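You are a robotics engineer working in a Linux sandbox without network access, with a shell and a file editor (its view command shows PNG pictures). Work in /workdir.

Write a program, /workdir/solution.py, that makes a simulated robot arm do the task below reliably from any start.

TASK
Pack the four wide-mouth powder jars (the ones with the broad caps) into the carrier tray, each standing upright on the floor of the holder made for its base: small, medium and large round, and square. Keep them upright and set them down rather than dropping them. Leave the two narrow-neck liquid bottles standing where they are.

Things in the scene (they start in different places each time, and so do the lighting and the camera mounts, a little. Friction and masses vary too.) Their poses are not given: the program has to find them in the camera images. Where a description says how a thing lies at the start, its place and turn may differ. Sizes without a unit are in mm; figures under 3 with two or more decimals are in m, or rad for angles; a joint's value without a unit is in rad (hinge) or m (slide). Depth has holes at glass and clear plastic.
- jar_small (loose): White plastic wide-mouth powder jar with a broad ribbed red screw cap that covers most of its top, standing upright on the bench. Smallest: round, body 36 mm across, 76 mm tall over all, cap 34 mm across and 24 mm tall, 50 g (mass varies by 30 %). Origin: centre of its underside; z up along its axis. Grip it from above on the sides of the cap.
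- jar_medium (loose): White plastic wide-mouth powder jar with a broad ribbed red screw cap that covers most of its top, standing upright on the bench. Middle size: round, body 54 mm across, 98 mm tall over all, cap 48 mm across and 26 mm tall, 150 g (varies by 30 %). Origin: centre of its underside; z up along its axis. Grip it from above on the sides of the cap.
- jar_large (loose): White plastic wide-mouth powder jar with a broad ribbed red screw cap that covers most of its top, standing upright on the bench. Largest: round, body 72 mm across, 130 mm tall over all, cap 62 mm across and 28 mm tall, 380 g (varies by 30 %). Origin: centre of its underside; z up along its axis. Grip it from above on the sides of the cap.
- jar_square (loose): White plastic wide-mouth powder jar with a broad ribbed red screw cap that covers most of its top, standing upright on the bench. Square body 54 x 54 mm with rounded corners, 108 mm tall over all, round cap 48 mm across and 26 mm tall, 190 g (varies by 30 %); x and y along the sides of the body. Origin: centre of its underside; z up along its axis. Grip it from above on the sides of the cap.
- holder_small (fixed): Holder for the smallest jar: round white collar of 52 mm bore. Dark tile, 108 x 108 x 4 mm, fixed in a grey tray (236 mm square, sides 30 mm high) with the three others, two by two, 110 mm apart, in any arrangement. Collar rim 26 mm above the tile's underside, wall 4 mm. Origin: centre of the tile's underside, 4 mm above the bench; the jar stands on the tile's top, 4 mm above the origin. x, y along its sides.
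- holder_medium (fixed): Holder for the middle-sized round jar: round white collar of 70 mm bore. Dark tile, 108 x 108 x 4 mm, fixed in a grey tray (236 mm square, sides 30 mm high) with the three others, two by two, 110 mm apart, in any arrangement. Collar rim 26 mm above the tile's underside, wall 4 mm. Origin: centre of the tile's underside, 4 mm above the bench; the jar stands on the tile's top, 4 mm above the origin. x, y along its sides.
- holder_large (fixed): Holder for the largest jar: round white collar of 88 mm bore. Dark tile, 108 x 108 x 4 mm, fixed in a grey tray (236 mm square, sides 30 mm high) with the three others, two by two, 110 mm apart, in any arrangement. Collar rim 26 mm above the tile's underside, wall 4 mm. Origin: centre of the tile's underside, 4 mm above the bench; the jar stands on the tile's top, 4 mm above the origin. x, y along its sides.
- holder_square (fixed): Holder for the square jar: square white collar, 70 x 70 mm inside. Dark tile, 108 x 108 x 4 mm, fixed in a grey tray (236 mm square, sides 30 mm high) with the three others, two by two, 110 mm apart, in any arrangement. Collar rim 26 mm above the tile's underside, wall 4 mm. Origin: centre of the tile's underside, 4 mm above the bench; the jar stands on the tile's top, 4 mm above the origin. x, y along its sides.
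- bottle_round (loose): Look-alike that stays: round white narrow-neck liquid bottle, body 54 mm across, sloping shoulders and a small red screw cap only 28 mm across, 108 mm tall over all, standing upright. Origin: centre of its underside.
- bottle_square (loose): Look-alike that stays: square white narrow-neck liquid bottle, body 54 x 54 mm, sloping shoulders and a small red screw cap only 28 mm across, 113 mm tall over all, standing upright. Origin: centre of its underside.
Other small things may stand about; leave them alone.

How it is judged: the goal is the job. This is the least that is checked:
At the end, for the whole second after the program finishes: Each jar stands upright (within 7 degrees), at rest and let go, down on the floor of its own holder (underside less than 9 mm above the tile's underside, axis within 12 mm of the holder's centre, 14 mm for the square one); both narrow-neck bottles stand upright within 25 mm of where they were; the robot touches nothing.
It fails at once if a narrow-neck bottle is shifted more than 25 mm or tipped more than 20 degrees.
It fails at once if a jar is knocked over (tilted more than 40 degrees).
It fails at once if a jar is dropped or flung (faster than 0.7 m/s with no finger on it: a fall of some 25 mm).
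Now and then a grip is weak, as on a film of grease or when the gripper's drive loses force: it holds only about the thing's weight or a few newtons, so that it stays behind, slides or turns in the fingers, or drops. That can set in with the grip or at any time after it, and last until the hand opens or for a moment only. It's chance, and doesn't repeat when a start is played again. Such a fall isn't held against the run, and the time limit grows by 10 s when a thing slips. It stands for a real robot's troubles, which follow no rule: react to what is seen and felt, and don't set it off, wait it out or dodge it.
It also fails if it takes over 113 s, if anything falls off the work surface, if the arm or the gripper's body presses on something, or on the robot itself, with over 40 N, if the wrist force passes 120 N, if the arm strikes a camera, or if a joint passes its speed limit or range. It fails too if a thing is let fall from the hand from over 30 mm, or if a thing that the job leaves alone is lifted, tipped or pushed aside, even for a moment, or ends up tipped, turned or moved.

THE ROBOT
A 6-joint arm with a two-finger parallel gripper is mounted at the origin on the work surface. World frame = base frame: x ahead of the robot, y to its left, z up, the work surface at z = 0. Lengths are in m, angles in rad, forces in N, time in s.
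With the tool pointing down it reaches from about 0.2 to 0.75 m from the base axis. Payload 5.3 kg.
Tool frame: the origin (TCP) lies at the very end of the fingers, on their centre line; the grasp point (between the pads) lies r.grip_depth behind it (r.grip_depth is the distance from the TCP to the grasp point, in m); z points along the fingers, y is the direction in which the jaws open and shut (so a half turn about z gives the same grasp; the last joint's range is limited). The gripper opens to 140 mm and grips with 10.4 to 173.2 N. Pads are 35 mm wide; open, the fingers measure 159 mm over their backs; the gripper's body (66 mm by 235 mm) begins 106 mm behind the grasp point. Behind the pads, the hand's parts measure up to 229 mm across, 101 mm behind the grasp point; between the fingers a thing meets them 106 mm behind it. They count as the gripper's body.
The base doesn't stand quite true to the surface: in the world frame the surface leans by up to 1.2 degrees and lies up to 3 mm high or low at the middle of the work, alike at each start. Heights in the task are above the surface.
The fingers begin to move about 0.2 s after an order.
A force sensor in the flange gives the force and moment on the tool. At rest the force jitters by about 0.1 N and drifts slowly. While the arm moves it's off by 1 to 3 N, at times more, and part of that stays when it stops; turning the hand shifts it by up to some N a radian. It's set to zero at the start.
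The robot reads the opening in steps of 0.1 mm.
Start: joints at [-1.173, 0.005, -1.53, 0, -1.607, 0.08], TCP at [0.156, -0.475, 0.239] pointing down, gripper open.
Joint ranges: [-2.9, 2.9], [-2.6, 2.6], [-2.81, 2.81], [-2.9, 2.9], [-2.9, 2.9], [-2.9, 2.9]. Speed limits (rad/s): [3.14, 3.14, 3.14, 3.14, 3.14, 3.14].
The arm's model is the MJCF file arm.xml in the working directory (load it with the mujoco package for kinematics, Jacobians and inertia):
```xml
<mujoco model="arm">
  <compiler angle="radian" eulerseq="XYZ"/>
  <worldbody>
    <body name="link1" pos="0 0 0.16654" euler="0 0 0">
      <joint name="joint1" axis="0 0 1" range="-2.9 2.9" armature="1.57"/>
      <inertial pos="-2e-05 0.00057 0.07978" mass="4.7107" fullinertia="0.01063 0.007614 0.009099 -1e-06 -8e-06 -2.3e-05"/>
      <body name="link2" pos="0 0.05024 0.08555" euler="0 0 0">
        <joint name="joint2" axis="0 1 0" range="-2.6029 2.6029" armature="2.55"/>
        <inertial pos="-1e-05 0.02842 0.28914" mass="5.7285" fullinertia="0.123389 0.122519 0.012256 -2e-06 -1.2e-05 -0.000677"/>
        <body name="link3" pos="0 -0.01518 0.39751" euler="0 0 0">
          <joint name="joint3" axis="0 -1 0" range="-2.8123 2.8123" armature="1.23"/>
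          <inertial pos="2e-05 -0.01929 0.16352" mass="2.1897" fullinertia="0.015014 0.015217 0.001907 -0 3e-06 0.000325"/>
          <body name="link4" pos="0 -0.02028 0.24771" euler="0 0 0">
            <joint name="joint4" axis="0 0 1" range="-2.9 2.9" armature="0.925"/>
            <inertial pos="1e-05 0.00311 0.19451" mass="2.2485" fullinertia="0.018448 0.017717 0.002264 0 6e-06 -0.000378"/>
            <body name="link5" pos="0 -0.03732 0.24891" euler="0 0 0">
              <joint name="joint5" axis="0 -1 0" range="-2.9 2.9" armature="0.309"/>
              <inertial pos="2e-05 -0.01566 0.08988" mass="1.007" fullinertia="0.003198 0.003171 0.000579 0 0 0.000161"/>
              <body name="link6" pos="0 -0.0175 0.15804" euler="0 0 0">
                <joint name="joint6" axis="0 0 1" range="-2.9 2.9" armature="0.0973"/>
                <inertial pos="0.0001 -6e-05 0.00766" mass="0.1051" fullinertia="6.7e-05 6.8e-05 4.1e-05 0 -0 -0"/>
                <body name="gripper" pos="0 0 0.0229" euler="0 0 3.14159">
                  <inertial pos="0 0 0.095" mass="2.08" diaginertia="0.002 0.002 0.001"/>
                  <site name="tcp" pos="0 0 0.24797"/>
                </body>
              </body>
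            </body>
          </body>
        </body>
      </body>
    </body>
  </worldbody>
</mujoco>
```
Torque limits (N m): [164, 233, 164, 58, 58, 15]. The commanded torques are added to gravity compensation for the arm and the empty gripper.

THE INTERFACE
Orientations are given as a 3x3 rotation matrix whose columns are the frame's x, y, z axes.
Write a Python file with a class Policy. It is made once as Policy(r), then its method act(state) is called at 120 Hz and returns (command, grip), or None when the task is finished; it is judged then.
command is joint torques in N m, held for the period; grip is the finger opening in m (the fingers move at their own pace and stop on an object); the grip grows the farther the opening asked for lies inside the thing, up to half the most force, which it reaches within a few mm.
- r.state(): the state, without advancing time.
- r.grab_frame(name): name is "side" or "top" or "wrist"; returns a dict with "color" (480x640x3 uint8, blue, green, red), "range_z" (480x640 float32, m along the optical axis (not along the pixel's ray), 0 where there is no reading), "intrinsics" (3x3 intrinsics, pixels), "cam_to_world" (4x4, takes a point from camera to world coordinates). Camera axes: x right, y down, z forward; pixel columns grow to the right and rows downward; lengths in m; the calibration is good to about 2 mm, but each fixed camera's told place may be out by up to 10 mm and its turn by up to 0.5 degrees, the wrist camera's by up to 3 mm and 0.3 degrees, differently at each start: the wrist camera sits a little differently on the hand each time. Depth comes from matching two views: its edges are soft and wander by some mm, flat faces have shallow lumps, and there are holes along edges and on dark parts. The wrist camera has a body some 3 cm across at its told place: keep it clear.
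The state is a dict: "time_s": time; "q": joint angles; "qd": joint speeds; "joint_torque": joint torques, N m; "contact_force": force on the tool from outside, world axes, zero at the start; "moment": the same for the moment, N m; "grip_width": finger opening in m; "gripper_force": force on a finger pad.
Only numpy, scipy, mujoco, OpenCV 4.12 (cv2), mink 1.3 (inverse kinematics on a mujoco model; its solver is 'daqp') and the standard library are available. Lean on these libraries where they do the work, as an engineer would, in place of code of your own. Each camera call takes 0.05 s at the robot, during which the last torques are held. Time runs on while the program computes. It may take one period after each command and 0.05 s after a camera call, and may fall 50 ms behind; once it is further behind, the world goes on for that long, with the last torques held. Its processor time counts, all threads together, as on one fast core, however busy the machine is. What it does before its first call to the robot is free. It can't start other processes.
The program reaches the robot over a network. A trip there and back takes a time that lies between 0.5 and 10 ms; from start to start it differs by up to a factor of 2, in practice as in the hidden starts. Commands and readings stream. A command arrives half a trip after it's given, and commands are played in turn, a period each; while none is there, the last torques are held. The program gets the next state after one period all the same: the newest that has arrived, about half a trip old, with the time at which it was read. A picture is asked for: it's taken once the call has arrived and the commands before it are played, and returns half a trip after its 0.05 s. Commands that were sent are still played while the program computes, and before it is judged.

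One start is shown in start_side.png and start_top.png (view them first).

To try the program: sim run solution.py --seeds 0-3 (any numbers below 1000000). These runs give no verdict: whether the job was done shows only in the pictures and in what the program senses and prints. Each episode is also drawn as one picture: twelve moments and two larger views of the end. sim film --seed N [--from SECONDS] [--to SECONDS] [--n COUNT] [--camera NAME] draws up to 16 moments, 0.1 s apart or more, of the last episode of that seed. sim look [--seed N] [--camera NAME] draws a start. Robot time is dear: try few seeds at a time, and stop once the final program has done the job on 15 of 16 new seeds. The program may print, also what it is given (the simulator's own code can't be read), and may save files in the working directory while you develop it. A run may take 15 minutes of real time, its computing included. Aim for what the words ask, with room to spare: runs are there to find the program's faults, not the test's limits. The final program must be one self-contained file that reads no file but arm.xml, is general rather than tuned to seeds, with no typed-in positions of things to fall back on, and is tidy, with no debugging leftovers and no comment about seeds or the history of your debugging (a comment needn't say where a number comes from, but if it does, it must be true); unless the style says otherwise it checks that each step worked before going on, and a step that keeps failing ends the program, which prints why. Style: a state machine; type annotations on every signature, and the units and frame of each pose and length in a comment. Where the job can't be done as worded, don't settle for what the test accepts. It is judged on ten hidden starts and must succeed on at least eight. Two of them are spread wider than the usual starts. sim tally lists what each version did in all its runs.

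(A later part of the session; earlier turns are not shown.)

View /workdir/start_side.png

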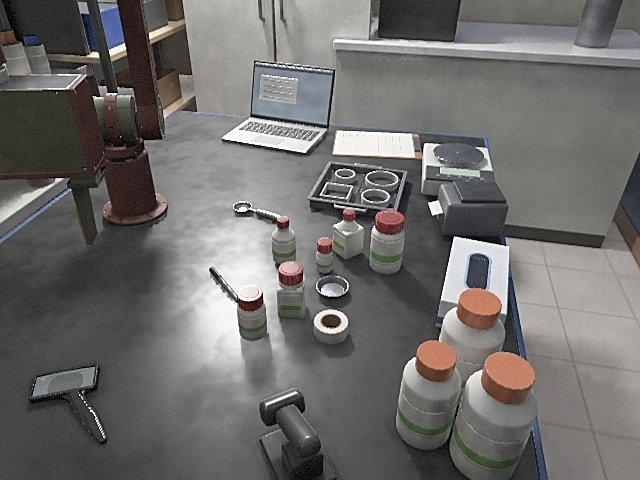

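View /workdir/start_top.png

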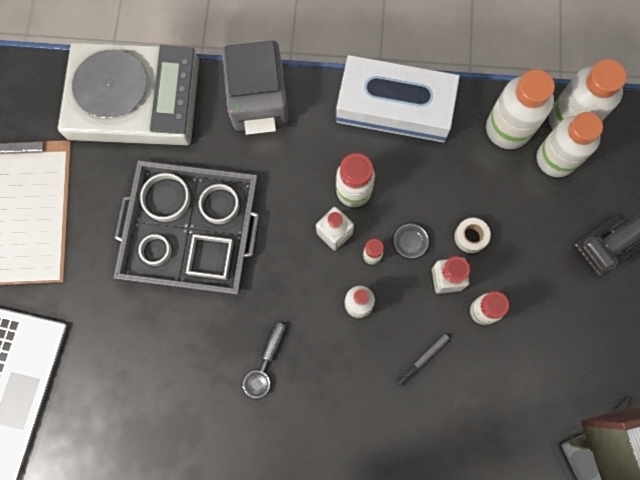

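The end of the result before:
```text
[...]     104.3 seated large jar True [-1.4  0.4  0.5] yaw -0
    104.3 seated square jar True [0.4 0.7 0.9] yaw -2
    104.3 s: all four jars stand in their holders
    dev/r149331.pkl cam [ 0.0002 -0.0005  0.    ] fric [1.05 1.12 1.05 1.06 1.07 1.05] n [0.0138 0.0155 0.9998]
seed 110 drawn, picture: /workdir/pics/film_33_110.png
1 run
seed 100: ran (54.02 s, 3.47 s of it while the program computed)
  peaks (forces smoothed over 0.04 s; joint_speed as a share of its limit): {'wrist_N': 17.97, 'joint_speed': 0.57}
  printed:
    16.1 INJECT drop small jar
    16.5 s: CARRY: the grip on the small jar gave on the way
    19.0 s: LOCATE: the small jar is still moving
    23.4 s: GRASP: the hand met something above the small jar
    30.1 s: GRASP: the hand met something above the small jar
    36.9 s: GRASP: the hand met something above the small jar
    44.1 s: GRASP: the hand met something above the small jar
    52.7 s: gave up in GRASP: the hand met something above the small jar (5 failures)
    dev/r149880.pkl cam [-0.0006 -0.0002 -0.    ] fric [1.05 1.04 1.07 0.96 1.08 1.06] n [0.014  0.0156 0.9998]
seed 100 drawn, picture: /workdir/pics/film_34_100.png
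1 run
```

```bash
cd /workdir; python dev/lg.py dev/r149331.pkl 50 106| cut -c1-130; python dev/t.py dev/r149331.pkl 82 96; cp m.png m2.png; python dev/lg.py dev/r149880.pkl 15 32; cp m.png m3.png; python dev/t.py dev/r149880.pkl 16 34
```

View /workdir/m2.png

View /workdir/m.png

View /workdir/m3.png

```text
50.9 -> LIFT large jar
51.8 held LIFT large jar 0.4 cap_in_tool [  0.3   0.  -23.9] tilt 0.0 z 51.8 yaw -0.1 F 87 w 0.0599
51.8 -> CARRY large jar
54.9 -> STEADY large jar
55.0 held STEADY large jar 0.4 cap_in_tool [  0.3   0.  -23.9] tilt 0.0 z 52.0 yaw -0.1 F 0 w 0.0536
55.0 -> SEARCH large jar
56.0 -> LOCATE large jar
56.9 -> GRASP large jar
61.1 -> LIFT large jar
62.9 held LIFT large jar 3.8 cap_in_tool [ 0.5  0.  -6.1] tilt 95.1 z 221.9 yaw 26.6 F 87 w 0.0590
62.9 -> STEADY large jar
63.1 held STEADY large jar 4.5 cap_in_tool [ 0.8  0.  -5.5] tilt 95.7 z 222.8 yaw 10.9 F 87 w 0.0590
63.1 -> LIFT large jar
63.9 held LIFT large jar 0.2 cap_in_tool [ 0.8  0.  -5.7] tilt 95.6 z 225.6 yaw -3.7 F 87 w 0.0590
63.9 -> CARRY large jar
65.9 -> LOWER large jar
66.0 held LOWER large jar 4.3 cap_in_tool [-2.8  0.  -7.8] tilt 2.7 z 178.4 yaw -0.0 F 87 w 0.0590
70.2 held LOWER large jar 4.4 cap_in_tool [-2.8  0.  -7.9] tilt 0.0 z 8.1 yaw -0.1 F 87 w 0.0590
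70.2 -> RELEASE large jar
72.6 -> INSPECT large jar
72.7 seated large jar True [0.3 0.2 0.8] yaw -0
72.7 -> CHOOSE large jar
72.7 -> LOCATE square jar
74.4 -> GRASP square jar
76.8 -> LIFT square jar
77.7 held LIFT square jar 0.3 cap_in_tool [ -0.1   0.  -22. ] tilt 0.0 z 52.0 yaw 22.9 F 87 w 0.0456
77.7 -> CARRY square jar
80.1 -> LOWER square jar
80.2 held LOWER square jar 0.2 cap_in_tool [ -0.3   0.  -22. ] tilt 0.0 z 52.1 yaw -0.1 F 87 w 0.0456
82.0 held LOWER square jar 0.2 cap_in_tool [ -0.3   0.  -22. ] tilt 0.0 z 9.1 yaw -0.1 F 87 w 0.0456
82.0 -> RELEASE square jar
83.1 -> INSPECT square jar
83.2 seated square jar True [-0.5 -0.6  0.9] yaw 1
83.2 -> CHOOSE square jar
83.2 -> REVIEW square jar
84.5 seated small jar False [0.8 0.8 0.8] yaw -0
84.5 -> LOCATE small jar
85.8 -> SEARCH small jar
86.8 -> LOCATE small jar
87.7 -> GRASP small jar
90.7 -> LIFT small jar
92.6 held LIFT small jar 1.3 cap_in_tool [ 1.   0.  -8.8] tilt 58.3 z 196.0 yaw -9.9 F 87 w 0.0312
92.6 -> CARRY small jar
95.8 -> LOWER small jar
95.9 held LOWER small jar 1.6 cap_in_tool [ 0.3  0.  -8. ] tilt 0.0 z 179.1 yaw -0.1 F 87 w 0.0312
99.7 held LOWER small jar 1.2 cap_in_tool [ 0.1  0.  -8.4] tilt 0.1 z 8.2 yaw -0.1 F 87 w 0.0312
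99.7 -> RELEASE small jar
103.1 -> INSPECT small jar
103.2 seated small jar True [ 0.7 -1.   0.8] yaw -0
103.2 -> CHOOSE small jar
103.2 -> REVIEW small jar
104.3 seated small jar True [ 1.2 -0.4  0.9] yaw -0
104.3 seated medium jar True [0.1 1.1 1.1] yaw -0
104.3 seated large jar True [-1.4  0.4  0.5] yaw -0
104.3 seated square jar True [0.4 0.7 0.9] yaw -2
104.3 -> DONE small jar
83.2 INSPECT square jar
     measure_upright 0.109 [0.5692 0.3701 0.1073] [ 0.5692  0.3701 -0.0007] [0. 0. 1.] -28
     measure_tumbled 0.46 [0.5695 0.3711 0.1073] [ 0.5732  0.3716 -0.0007] [-0.0339 -0.0045  0.9994] -24
     measure_tumbled 0.494 [0.4842 0.4123 0.0605] [ 0.4333  0.3422 -0.004 ] [0.4714 0.6491 0.597 ] 17
     measure_upright 0.102 [0.5694 0.2593 0.1169] [0.5694 0.2593 0.0089] [0. 0. 1.] 1
     measure_tumbled 0.442 [0.5698 0.26   0.1168] [0.57   0.2609 0.0088] [-0.0019 -0.0081  1.    ] 1
     measure_tumbled 0.462 [0.4618 0.2676 0.1397] [0.4698 0.2641 0.032 ] [-0.0742  0.0321  0.9967] -32
84.5 REVIEW square jar
     measure_upright 0.033 [0.5699 0.3706 0.1071] [ 0.5699  0.3706 -0.0009] [0. 0. 1.] 0
     measure_upright 0.053 [0.5705 0.2598 0.1167] [0.5705 0.2598 0.0087] [0. 0. 1.] 0
     measure_tumbled 0.494 [0.5713 0.2627 0.1167] [0.5704 0.2639 0.0087] [ 0.009  -0.0116  0.9999] 3
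     measure_tumbled 0.474 [0.4631 0.2636 0.1392] [0.4697 0.2671 0.0314] [-0.0616 -0.0321  0.9976] -20
85.8 LOCATE small jar
     measure_tumbled 0.203 [0.4864 0.4073 0.0646] [0.4499 0.3546 0.0237] [0.4804 0.6928 0.5378] -29
86.7 SEARCH small jar
     measure_tumbled 0.201 [0.4864 0.4071 0.0645] [0.4495 0.3547 0.0236] [0.4854 0.6887 0.5386] 27
87.6 LOCATE small jar
     measure_tumbled 0.202 [0.4863 0.4066 0.065 ] [0.4496 0.3548 0.0232] [0.482  0.682  0.5501] -36
92.5 LIFT small jar
     measure_tumbled 0.202 [0.4872 0.407  0.236 ] [0.4497 0.3544 0.196 ] [0.4943 0.6921 0.526 ] -6
     measure_tumbled 0.201 [0.4685 0.2721 0.1374] [0.4736 0.2763 0.0617] [-0.0669 -0.0555  0.9962] -11
95.8 LOWER small jar
     measure_upright 0.015 [0.4602 0.369  0.2551] [0.4602 0.369  0.1791] [0. 0. 1.] 0
     measure_tumbled 0.193 [0.4596 0.3695 0.2558] [0.4599 0.369  0.1798] [-0.004   0.0067  1.    ] -25
16.5 -> STEADY small jar
16.6 held STEADY small jar 0.1 cap_in_tool [ -0.3   0.  -19.7] tilt 0.0 z 52.1 yaw 23.3 F 0 w 0.0251
16.6 -> SEARCH small jar
17.9 -> LOCATE small jar
19.9 -> GRASP small jar
23.4 -> SEARCH small jar
25.8 -> LOCATE small jar
26.6 -> GRASP small jar
30.1 -> SEARCH small jar
16.6 STEADY small jar
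     measure_tumbled 0.201 [0.4066 0.3931 0.0197] [0.3647 0.3297 0.0175] [0.5512 0.8339 0.0289] -24
17.8 SEARCH small jar
     measure_tumbled 0.202 [0.3269 0.4431 0.0185] [0.2607 0.4058 0.0177] [0.8718 0.4898 0.0103] 29
18.9 LOCATE small jar
     measure_tumbled 0.21 [0.3164 0.4275 0.0164] [0.3003 0.4999 0.0327] [ 0.2112 -0.9537 -0.2141] 19
19.8 LOCATE small jar
     measure_tumbled 0.214 [0.3136 0.4264 0.0216] [ 0.315   0.4991 -0.0003] [-0.018  -0.9573  0.2887] 35
25.7 SEARCH small jar
     measure_tumbled 0.211 [0.3086 0.4279 0.0215] [ 0.3417  0.4927 -0.0006] [-0.4354 -0.8519  0.291 ] -25
26.5 LOCATE small jar
     measure_tumbled 0.208 [0.3094 0.4286 0.0167] [0.3337 0.4987 0.0331] [-0.3193 -0.9225 -0.2169] -18
32.6 SEARCH small jar
     measure_tumbled 0.213 [0.309  0.4261 0.0215] [ 0.3401  0.4919 -0.0004] [-0.4096 -0.8658  0.2874] 1
33.5 LOCATE small jar
     measure_tumbled 0.204 [0.3083 0.427  0.0215] [ 0.3437  0.4905 -0.0008] [-0.4662 -0.835   0.2922] 1
```

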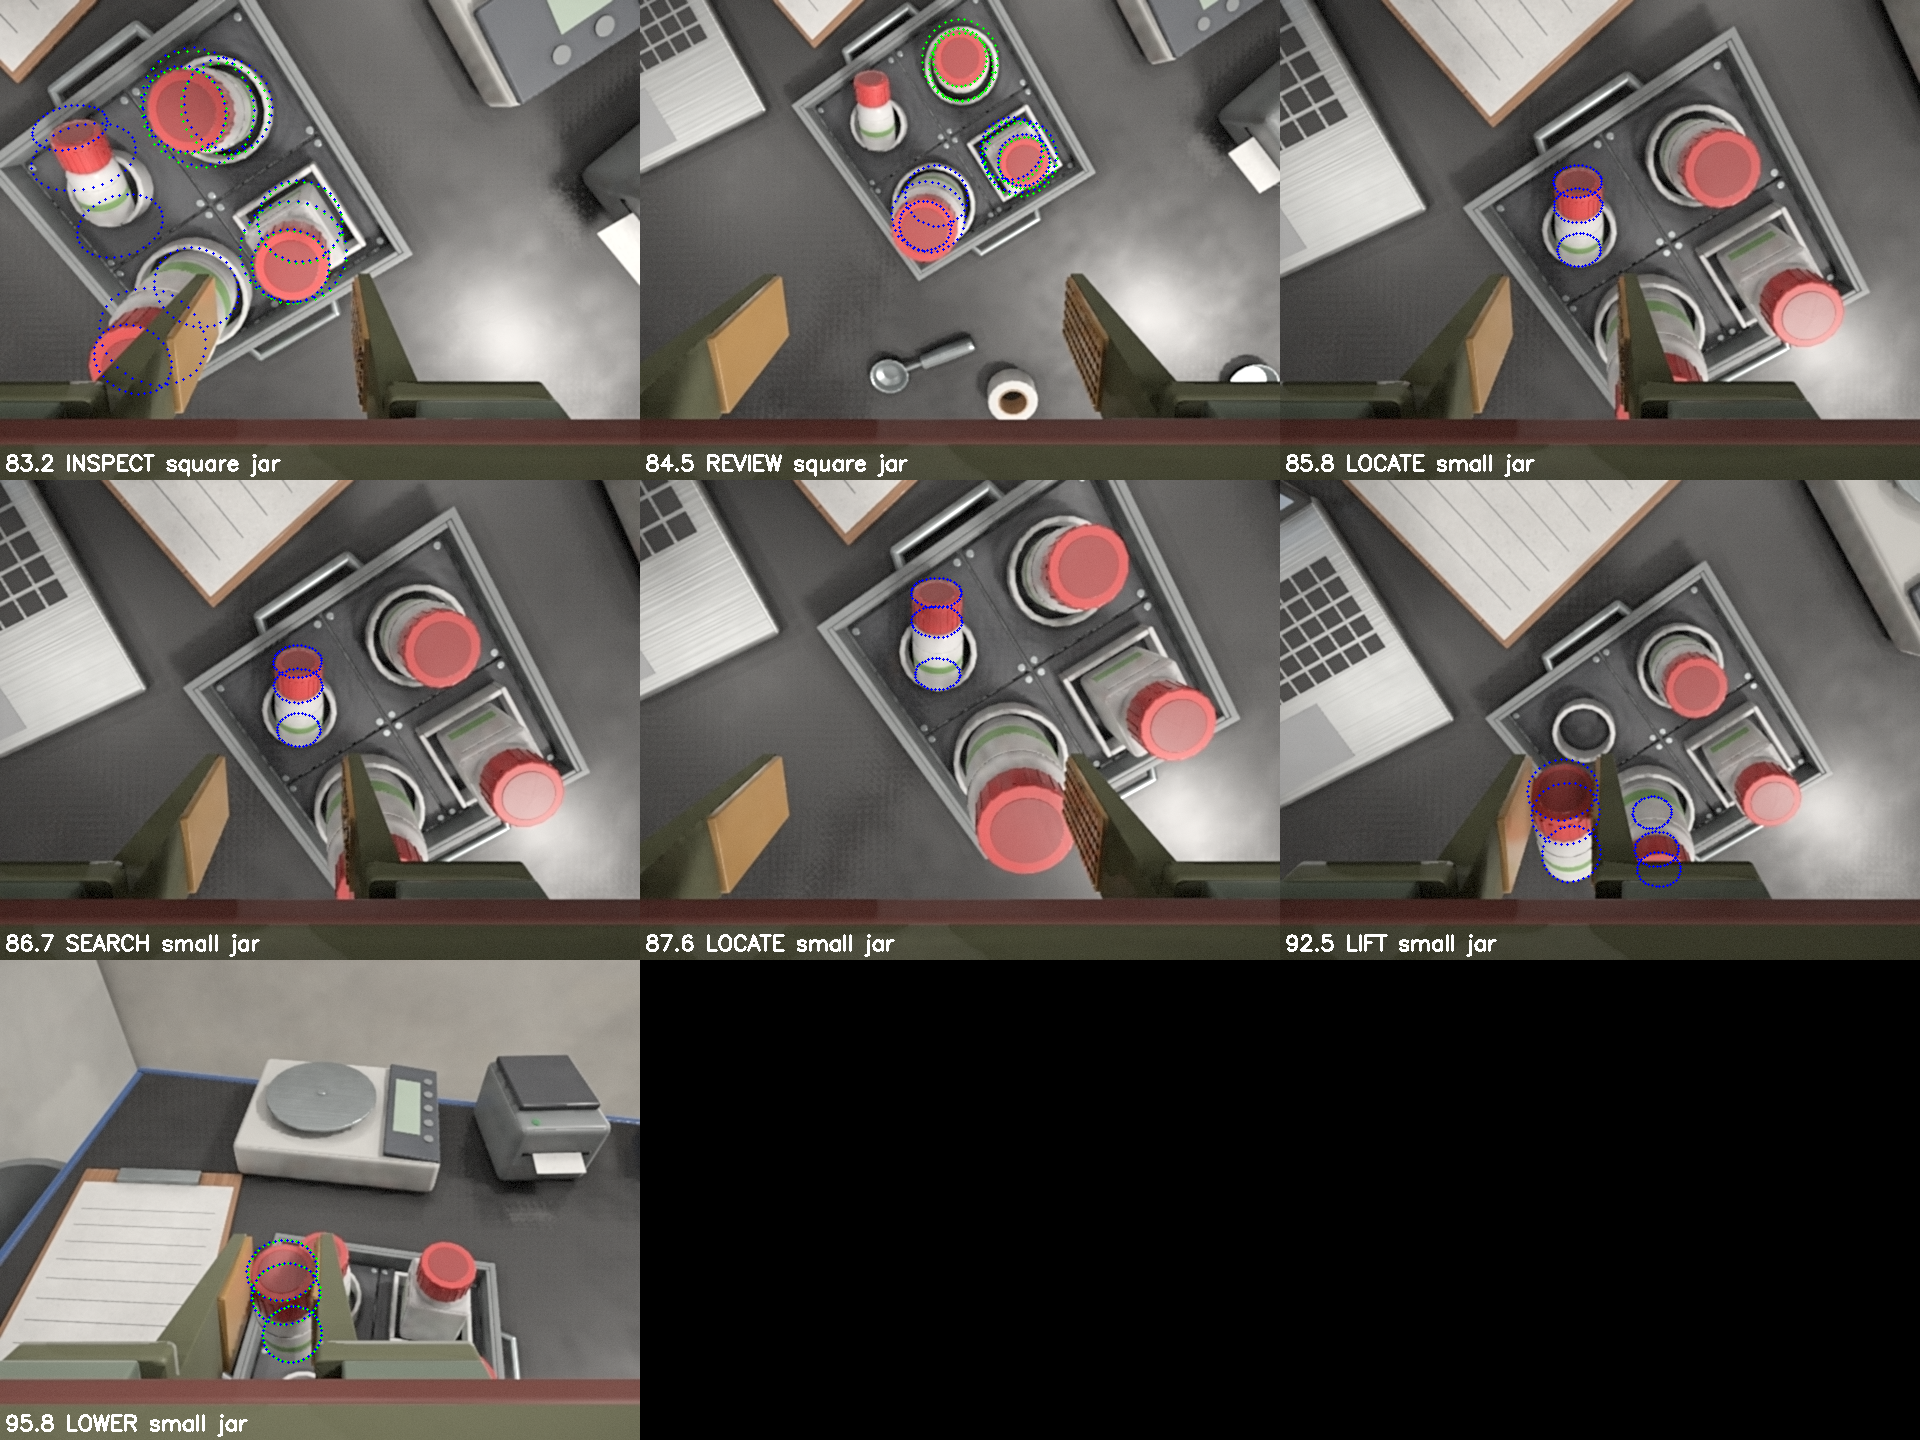

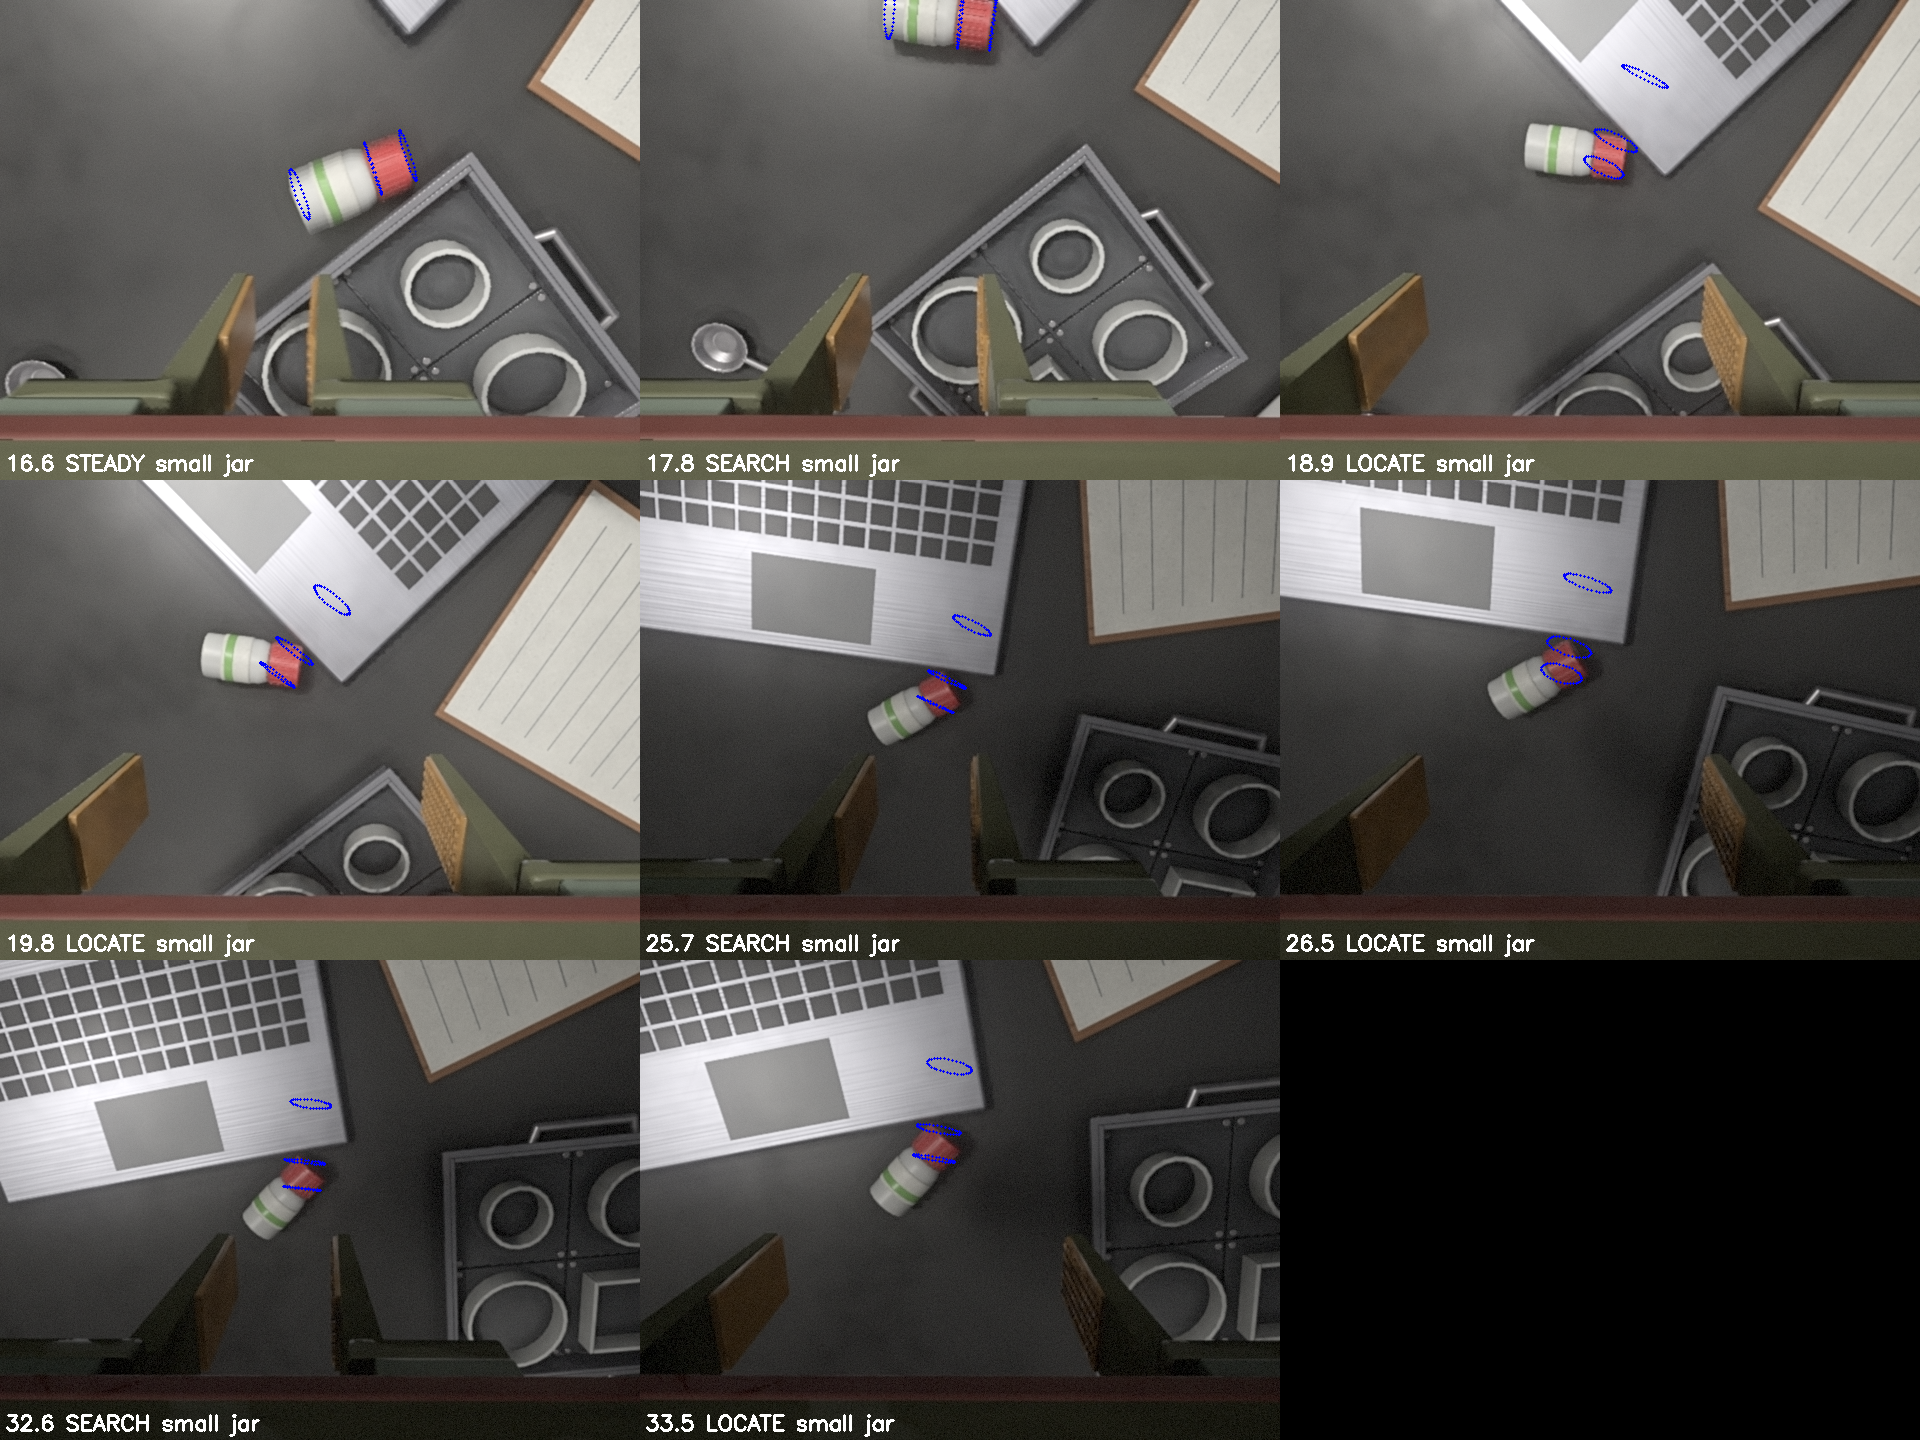

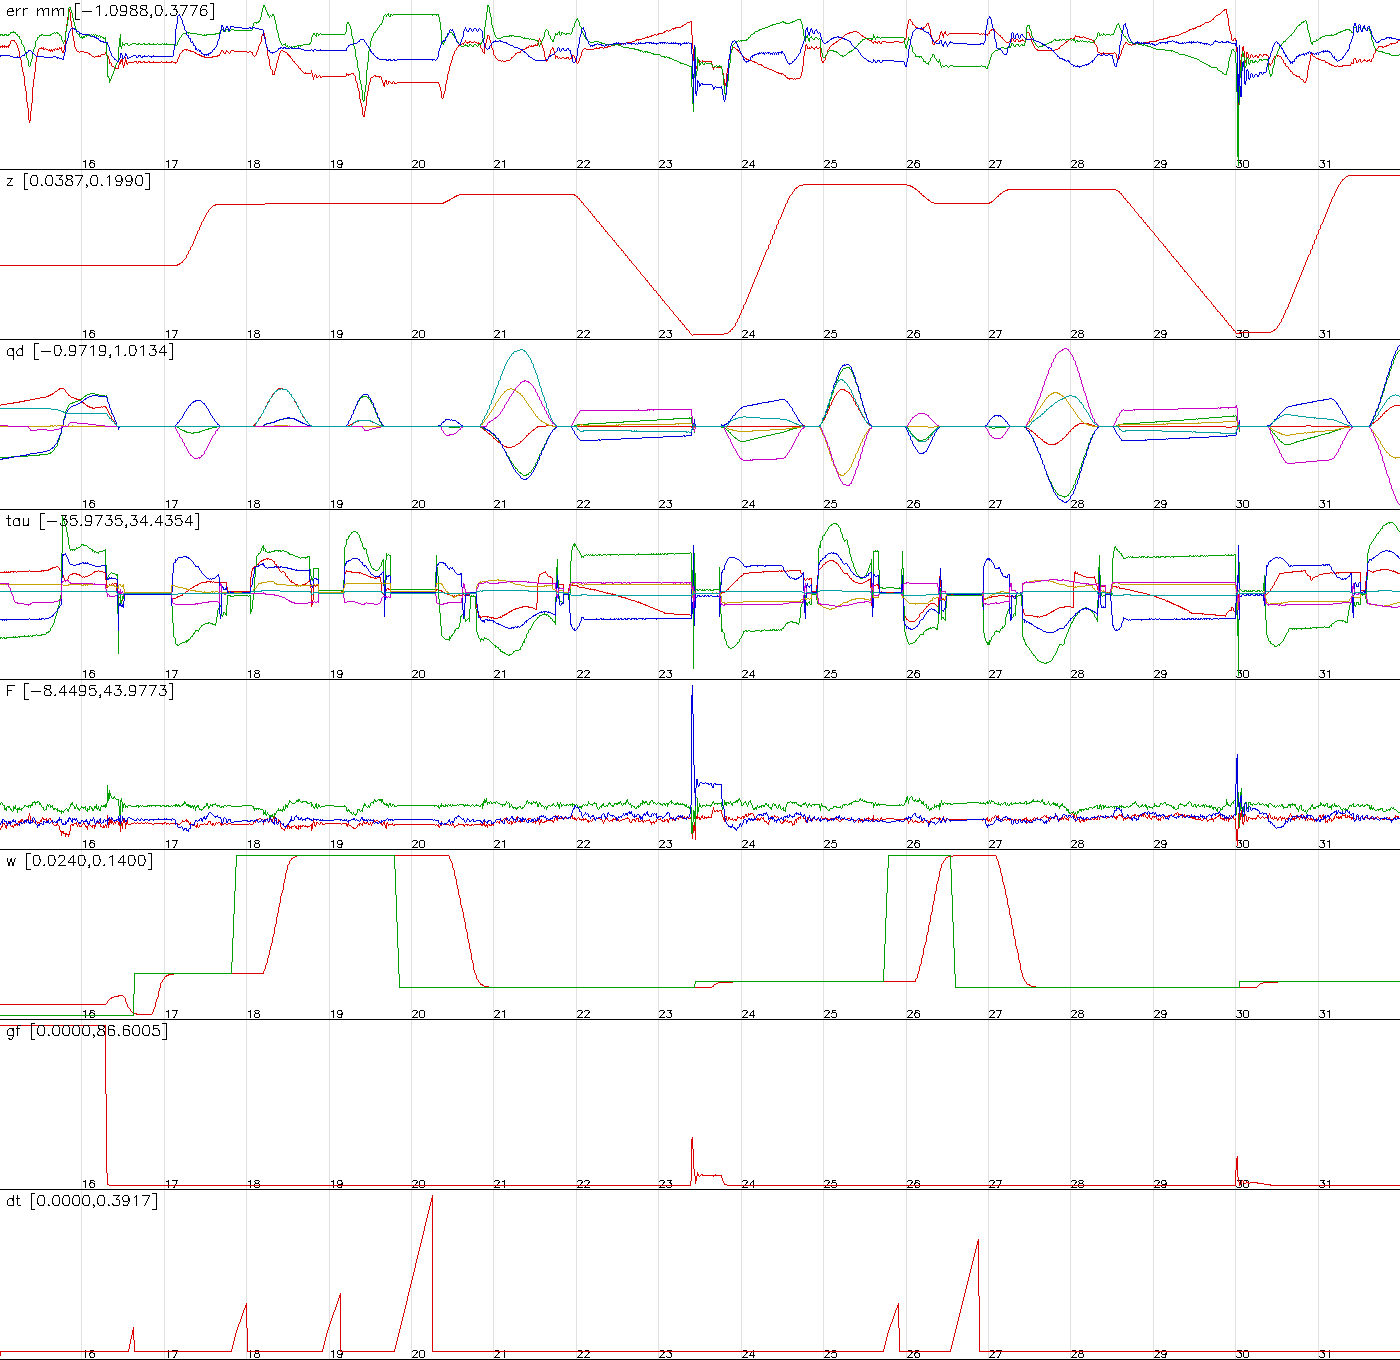

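```bash
cd /workdir; PYTHONPATH=dev python - <<'E'
from ed import Ed
e=Ed()
e.rep('''def measure_tumbled(view: View, blob: Array, kind: Kind) -> Array | None:
    """Pose of a jar in any attitude, by fitting its shape to the red patch and the white beside it."""''','''def measure_tumbled(view: View, blob: Array, kind: Kind, scenery: Array) -> Array | None:
    """Pose of a jar in any attitude, by fitting its shape to the red patch and the white beside it.

    White that lies on the scenery, points (m) on other known things, is left out.
    """''')
e.rep('''    white = white[::len(white) // 500 + 1]
''','''    white = white[cKDTree(scenery).query(white, distance_upper_bound=0.007)[0] > 0.007]
    white = white[::len(white) // 500 + 1]
''')
e.rep("(value > 110)","(value > 50)")
e.rep('''    if fits[:len(red)].mean() < 0.7 or fits[len(red):].sum() < 30:
        return None
    pose = nudged(changes[best], starts[best])
''','''    pose = nudged(changes[best], starts[best])
    lowest = pose[2, 3] - kind.body / 2 * np.sin(tilt(pose))  # m, the underside's lower edge
    if fits[:len(red)].mean() < 0.7 or fits[len(red):].sum() < 30 or lowest < -0.006:
        return None
''')
e.rep('''        for blob, measure in itertools.product(near[:3], (measure_upright, measure_tumbled)):
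            pose = measure(view, blob, kind)
''','''        for blob in near[:3]:
            pose = measure_upright(view, blob, kind)
            if pose is None:
                pose = measure_tumbled(view, blob, kind, self.obstacles(kind))
''')
e.save()
t=open('dev/t.py').read().replace("(S.measure_tumbled,(255,0,0))","(measure_tumbled,(255,0,0))").replace("    print(round(f['t']","    def measure_tumbled(v,b,k): return S.measure_tumbled(v,b,k,np.vstack([cl]+[S.apply(p,S.container_points(K[n])) for n,p in f['poses'].items() if n!=k.name]))\n    print(round(f['t']").replace("k=K[f['jar']]","k=K[sys.argv[4] if len(sys.argv)>4 else f['jar']]")
open('dev/t.py','w').write(t)
E
python dev/t.py dev/r149331.pkl 85 93 "square jar" | grep -v tumbled; python dev/t.py dev/r149331.pkl 55 71; python dev/t.py dev/r149331.pkl 85 93;  python dev/t.py dev/r149880.pkl 16 48
```

View /workdir/m.png

```text
85.8 LOCATE square jar
     measure_upright 0.071 [0.5701 0.3692 0.107 ] [ 0.5701  0.3692 -0.001 ] [0. 0. 1.] 27
     measure_upright 0.082 [0.5703 0.2602 0.1167] [0.5703 0.2602 0.0087] [0. 0. 1.] 0
86.7 SEARCH square jar
     measure_upright 0.061 [0.5702 0.3692 0.107 ] [ 0.5702  0.3692 -0.001 ] [0. 0. 1.] 21
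     measure_upright 0.054 [0.5703 0.2601 0.1166] [0.5703 0.2601 0.0086] [0. 0. 1.] 0
87.6 LOCATE square jar
     measure_upright 0.067 [0.5705 0.3696 0.1072] [ 0.5705  0.3696 -0.0008] [0. 0. 1.] -8
     measure_upright 0.081 [0.5707 0.2598 0.1167] [0.5707 0.2598 0.0087] [0. 0. 1.] -2
92.5 LIFT square jar
     measure_upright 0.053 [0.5699 0.3691 0.1069] [ 0.5699  0.3691 -0.0011] [0. 0. 1.] -36
     measure_upright 0.06 [0.5703 0.2602 0.1165] [0.5703 0.2602 0.0085] [0. 0. 1.] 0
55.9 SEARCH large jar
     measure_tumbled 0.222 [0.5777 0.3695 0.0796] [0.4543 0.33   0.0691] [0.9493 0.3038 0.0806] 4
     measure_tumbled 0.217 [0.4009 0.3861 0.0618] [0.4455 0.2641 0.0681] [-0.343   0.9381 -0.0485] 35
56.9 LOCATE large jar
     measure_tumbled 0.216 [0.4008 0.3856 0.0617] [0.4454 0.2637 0.0681] [-0.3432  0.938  -0.049 ] 15
62.7 LIFT large jar
     measure_tumbled 0.209 [0.4003 0.3857 0.2105] [0.4477 0.2651 0.2219] [-0.3643  0.9272 -0.0874] 28
63.0 STEADY large jar
     measure_tumbled 0.209 [0.4014 0.3858 0.2098] [0.447  0.2648 0.2228] [-0.3508  0.9311 -0.1004] 8
63.7 LIFT large jar
     measure_tumbled 0.211 [0.4009 0.3859 0.213 ] [0.4463 0.2648 0.2256] [-0.349   0.9321 -0.0967] 17
65.9 LOWER large jar
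     measure_upright 0.017 [0.4612 0.256  0.3083] [0.4591 0.2618 0.1784] [ 0.0161 -0.0445  0.9989] 0
     measure_tumbled 0.205 [0.4592 0.259  0.3092] [0.4629 0.2574 0.1792] [-0.0284  0.0117  0.9995] 19
70.1 LOWER large jar
     measure_upright 0.016 [0.46   0.26   0.1381] [0.46   0.26   0.0081] [0. 0. 1.] 0
     measure_tumbled 0.21 [0.4585 0.2629 0.1389] [0.463  0.2571 0.0091] [-0.0341  0.0444  0.9984] 36
85.8 LOCATE small jar
     measure_tumbled 0.212 [0.4868 0.4075 0.0647] [0.4497 0.3552 0.024 ] [0.4889 0.688  0.5363] 33
86.7 SEARCH small jar
     measure_tumbled 0.211 [0.4867 0.4075 0.0647] [0.4497 0.3552 0.0238] [0.4864 0.6887 0.5377] -44
87.6 LOCATE small jar
     measure_tumbled 0.213 [0.4867 0.4073 0.0651] [0.4502 0.3551 0.0236] [0.48   0.6867 0.5459] 38
92.5 LIFT small jar
     measure_tumbled 0.212 [0.4872 0.407  0.236 ] [0.4497 0.3544 0.196 ] [0.4934 0.6921 0.5268] 38
16.6 STEADY small jar
     measure_tumbled 0.206 [0.407  0.3937 0.0196] [0.3651 0.3303 0.0174] [0.551  0.834  0.0292] -35
17.8 SEARCH small jar
     measure_tumbled 0.211 [0.3276 0.4434 0.0185] [0.2613 0.4063 0.0177] [0.8729 0.4878 0.0094] 29
18.9 LOCATE small jar
     measure_tumbled 0.219 [0.3269 0.4437 0.0185] [0.2606 0.4067 0.0172] [0.8729 0.4877 0.0171] 30
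19.8 LOCATE small jar
     measure_tumbled 0.217 [0.3268 0.444  0.0184] [0.2606 0.4066 0.0174] [0.8701 0.4926 0.0137] 29
25.7 SEARCH small jar
     measure_tumbled 0.208 [0.3263 0.444  0.0183] [0.2594 0.4079 0.0175] [0.8805 0.4739 0.0111] 27
26.5 LOCATE small jar
     measure_tumbled 0.215 [0.3262 0.4439 0.0186] [0.2594 0.4078 0.0171] [0.88   0.4746 0.0188] 27
32.6 SEARCH small jar
     measure_tumbled 0.206 [0.3266 0.4427 0.0183] [0.2595 0.4069 0.0174] [0.8822 0.4708 0.0117] 23
33.5 LOCATE small jar
     measure_tumbled 0.209 [0.3264 0.4434 0.0181] [0.2599 0.4066 0.0175] [0.8747 0.4846 0.0079] 36
39.3 SEARCH small jar
     measure_tumbled 0.209 [0.3266 0.4418 0.0181] [0.2598 0.4055 0.0175] [0.8783 0.4781 0.0081] 26
40.2 LOCATE small jar
     measure_tumbled 0.211 [0.3259 0.4414 0.0186] [0.2593 0.4048 0.0172] [0.876  0.4819 0.019 ] 31
46.6 SEARCH small jar
     measure_tumbled 0.209 [0.3258 0.4413 0.0181] [0.2589 0.4053 0.0174] [0.8805 0.4739 0.0091] 30
47.8 SEARCH small jar
     measure_tumbled 0.208 [0.3254 0.4421 0.018 ] [0.2592 0.4049 0.0174] [0.872  0.4895 0.0081] 29
```

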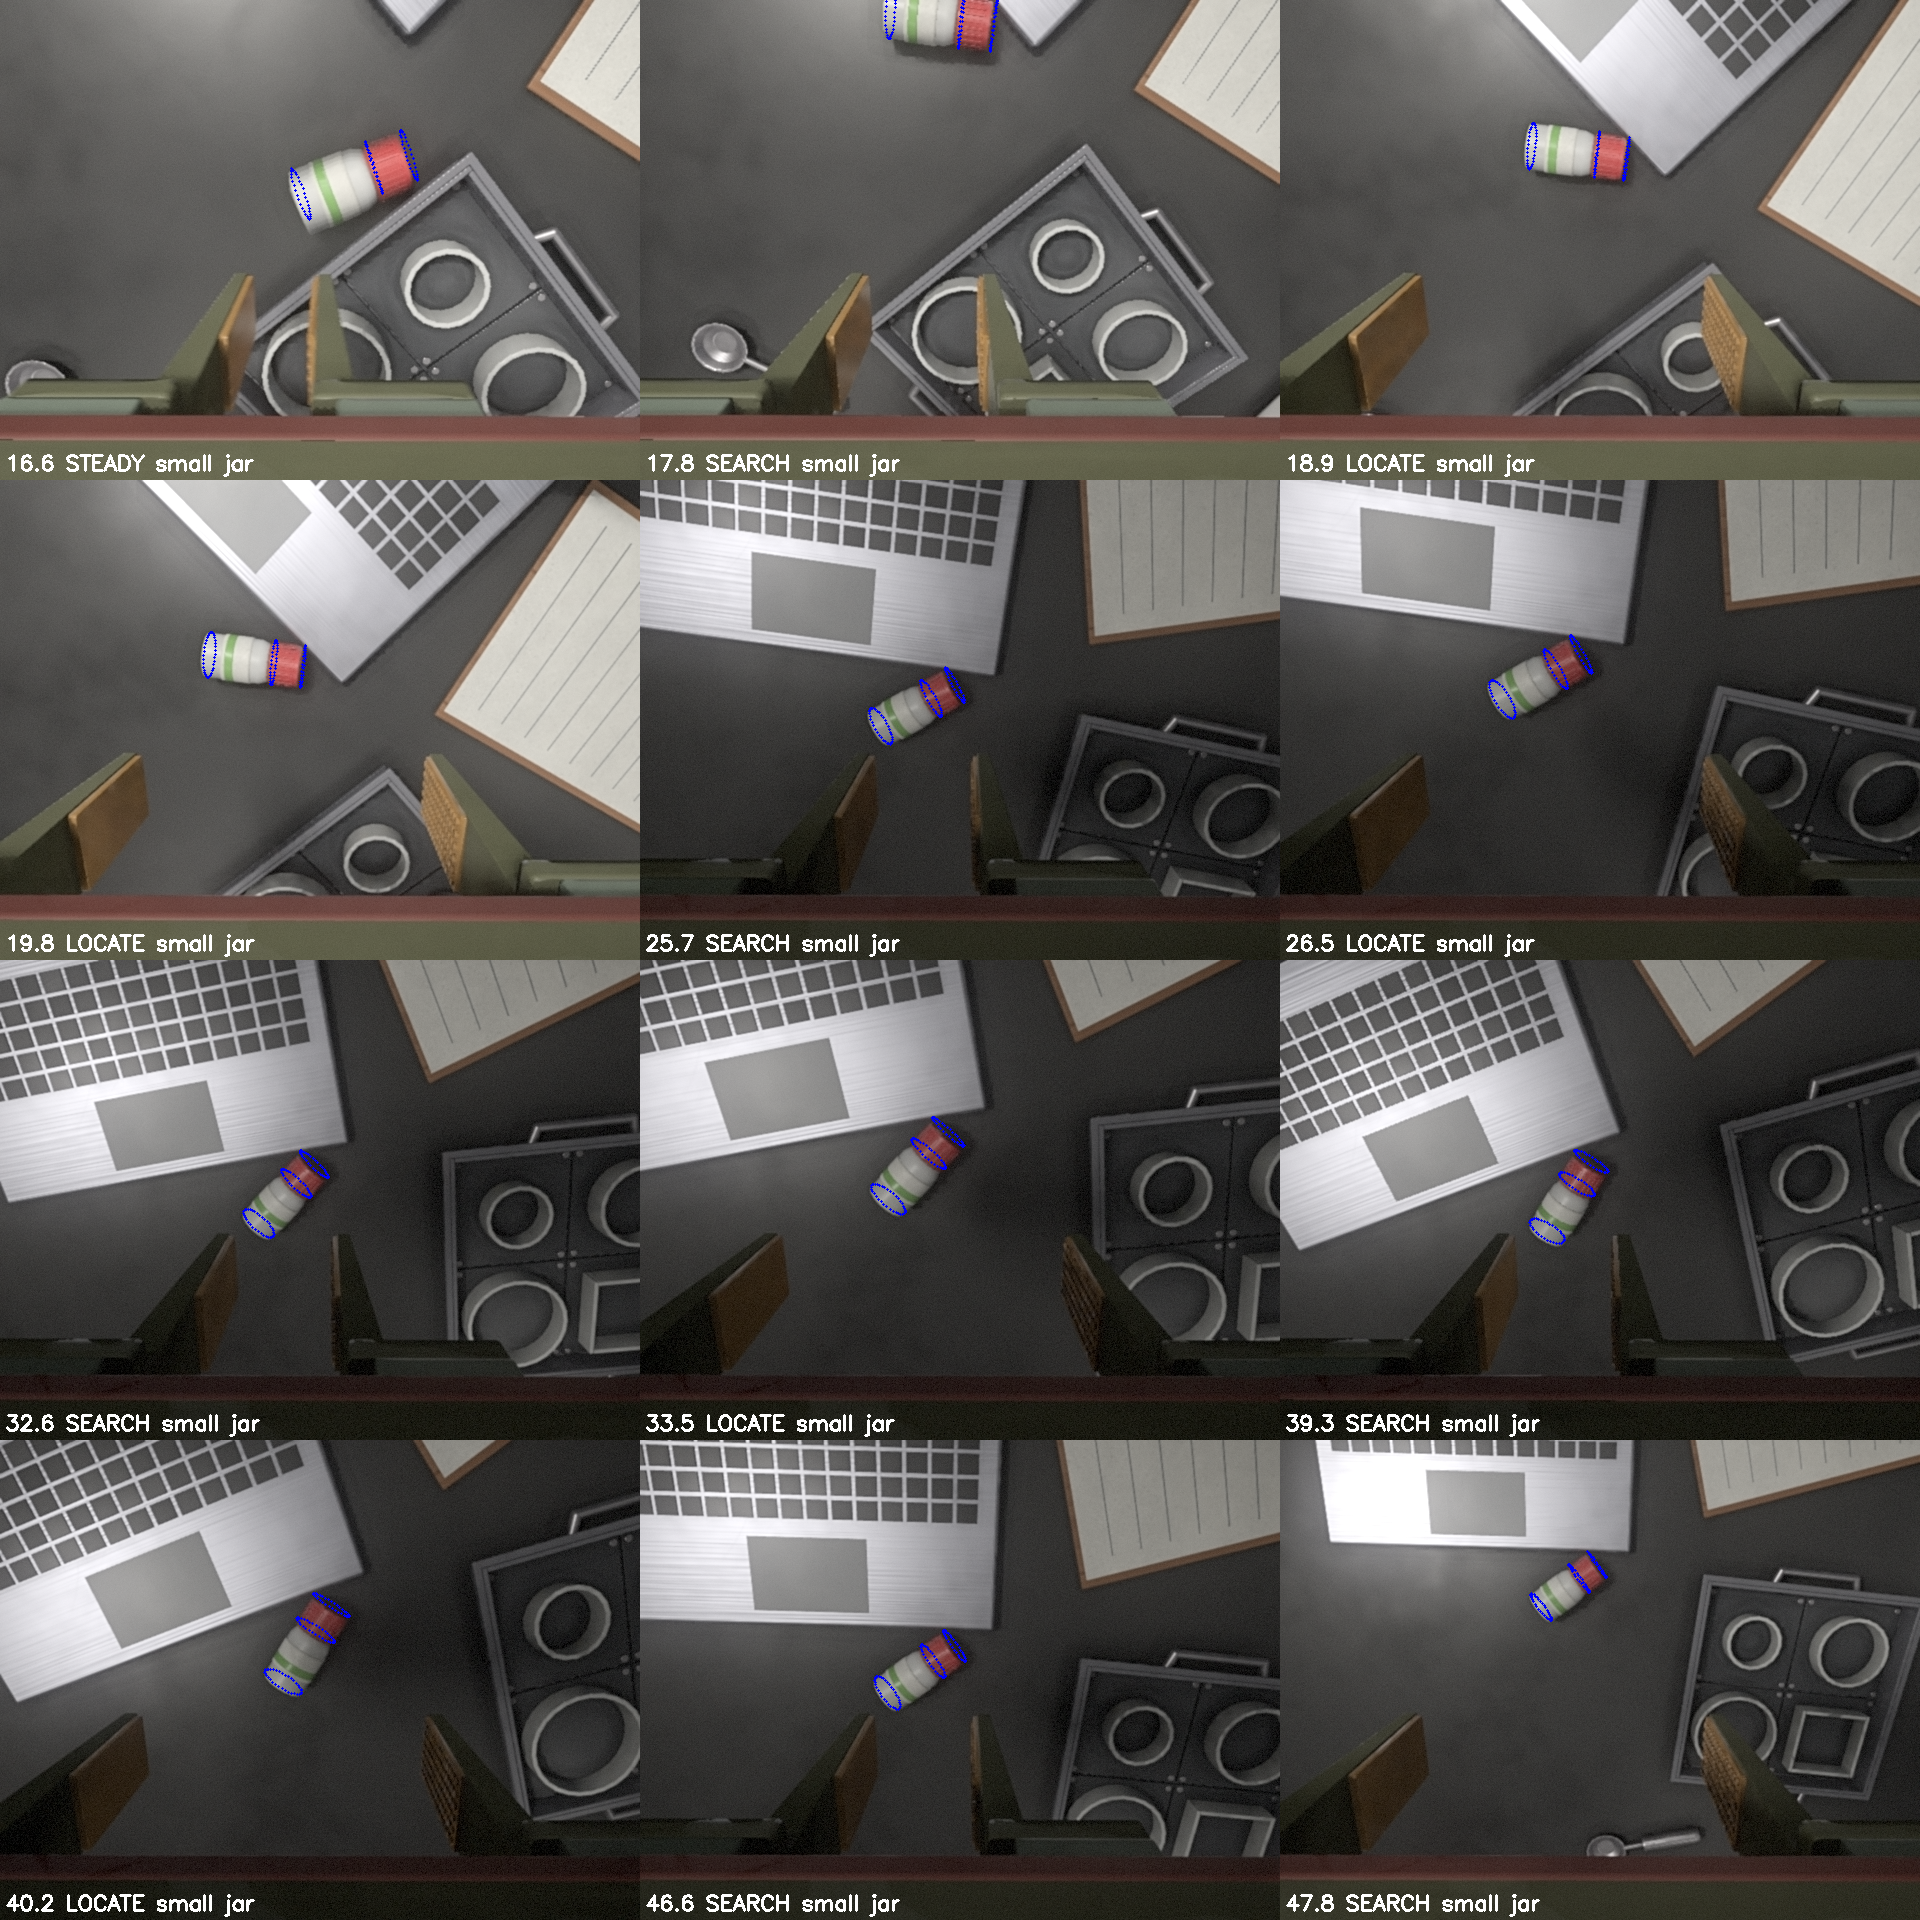

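```bash
cd /workdir; rm -f dev/r149* dev/r1450*; md5sum solution.py; sim run solution.py --seeds 200-203
```

```text
f354834119bdc1a996f22b71ac60df89  solution.py
seed 200: ran (50.98 s, 1.2 s of it while the program computed)
  peaks (forces smoothed over 0.04 s; joint_speed as a share of its limit): {'wrist_N': 6.87, 'joint_speed': 0.57}
  printed:
    49.6 s: all four jars stand in their holders
seed 201: ran (52.82 s, 1.44 s of it while the program computed)
  peaks (forces smoothed over 0.04 s; joint_speed as a share of its limit): {'wrist_N': 6.42, 'joint_speed': 0.57}
  printed:
    51.4 s: all four jars stand in their holders
seed 202: ran (55.39 s, 1.44 s of it while the program computed)
  peaks (forces smoothed over 0.04 s; joint_speed as a share of its limit): {'wrist_N': 6.07, 'joint_speed': 0.57}
  printed:
    54.0 s: all four jars stand in their holders
seed 203: ran (55.13 s, 1.5 s of it while the program computed)
  peaks (forces smoothed over 0.04 s; joint_speed as a share of its limit): {'wrist_N': 7.71, 'joint_speed': 0.57}
  printed:
    22.5 s: LIFT: the grip on the square jar gave on lifting
    53.8 s: all four jars stand in their holders
seed 200 drawn, picture: /workdir/pics/film_38_200.png
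seed 201 drawn, picture: /workdir/pics/film_38_201.png
seed 202 drawn, picture: /workdir/pics/film_38_202.png
seed 203 drawn, picture: /workdir/pics/film_38_203.png
4 run
```

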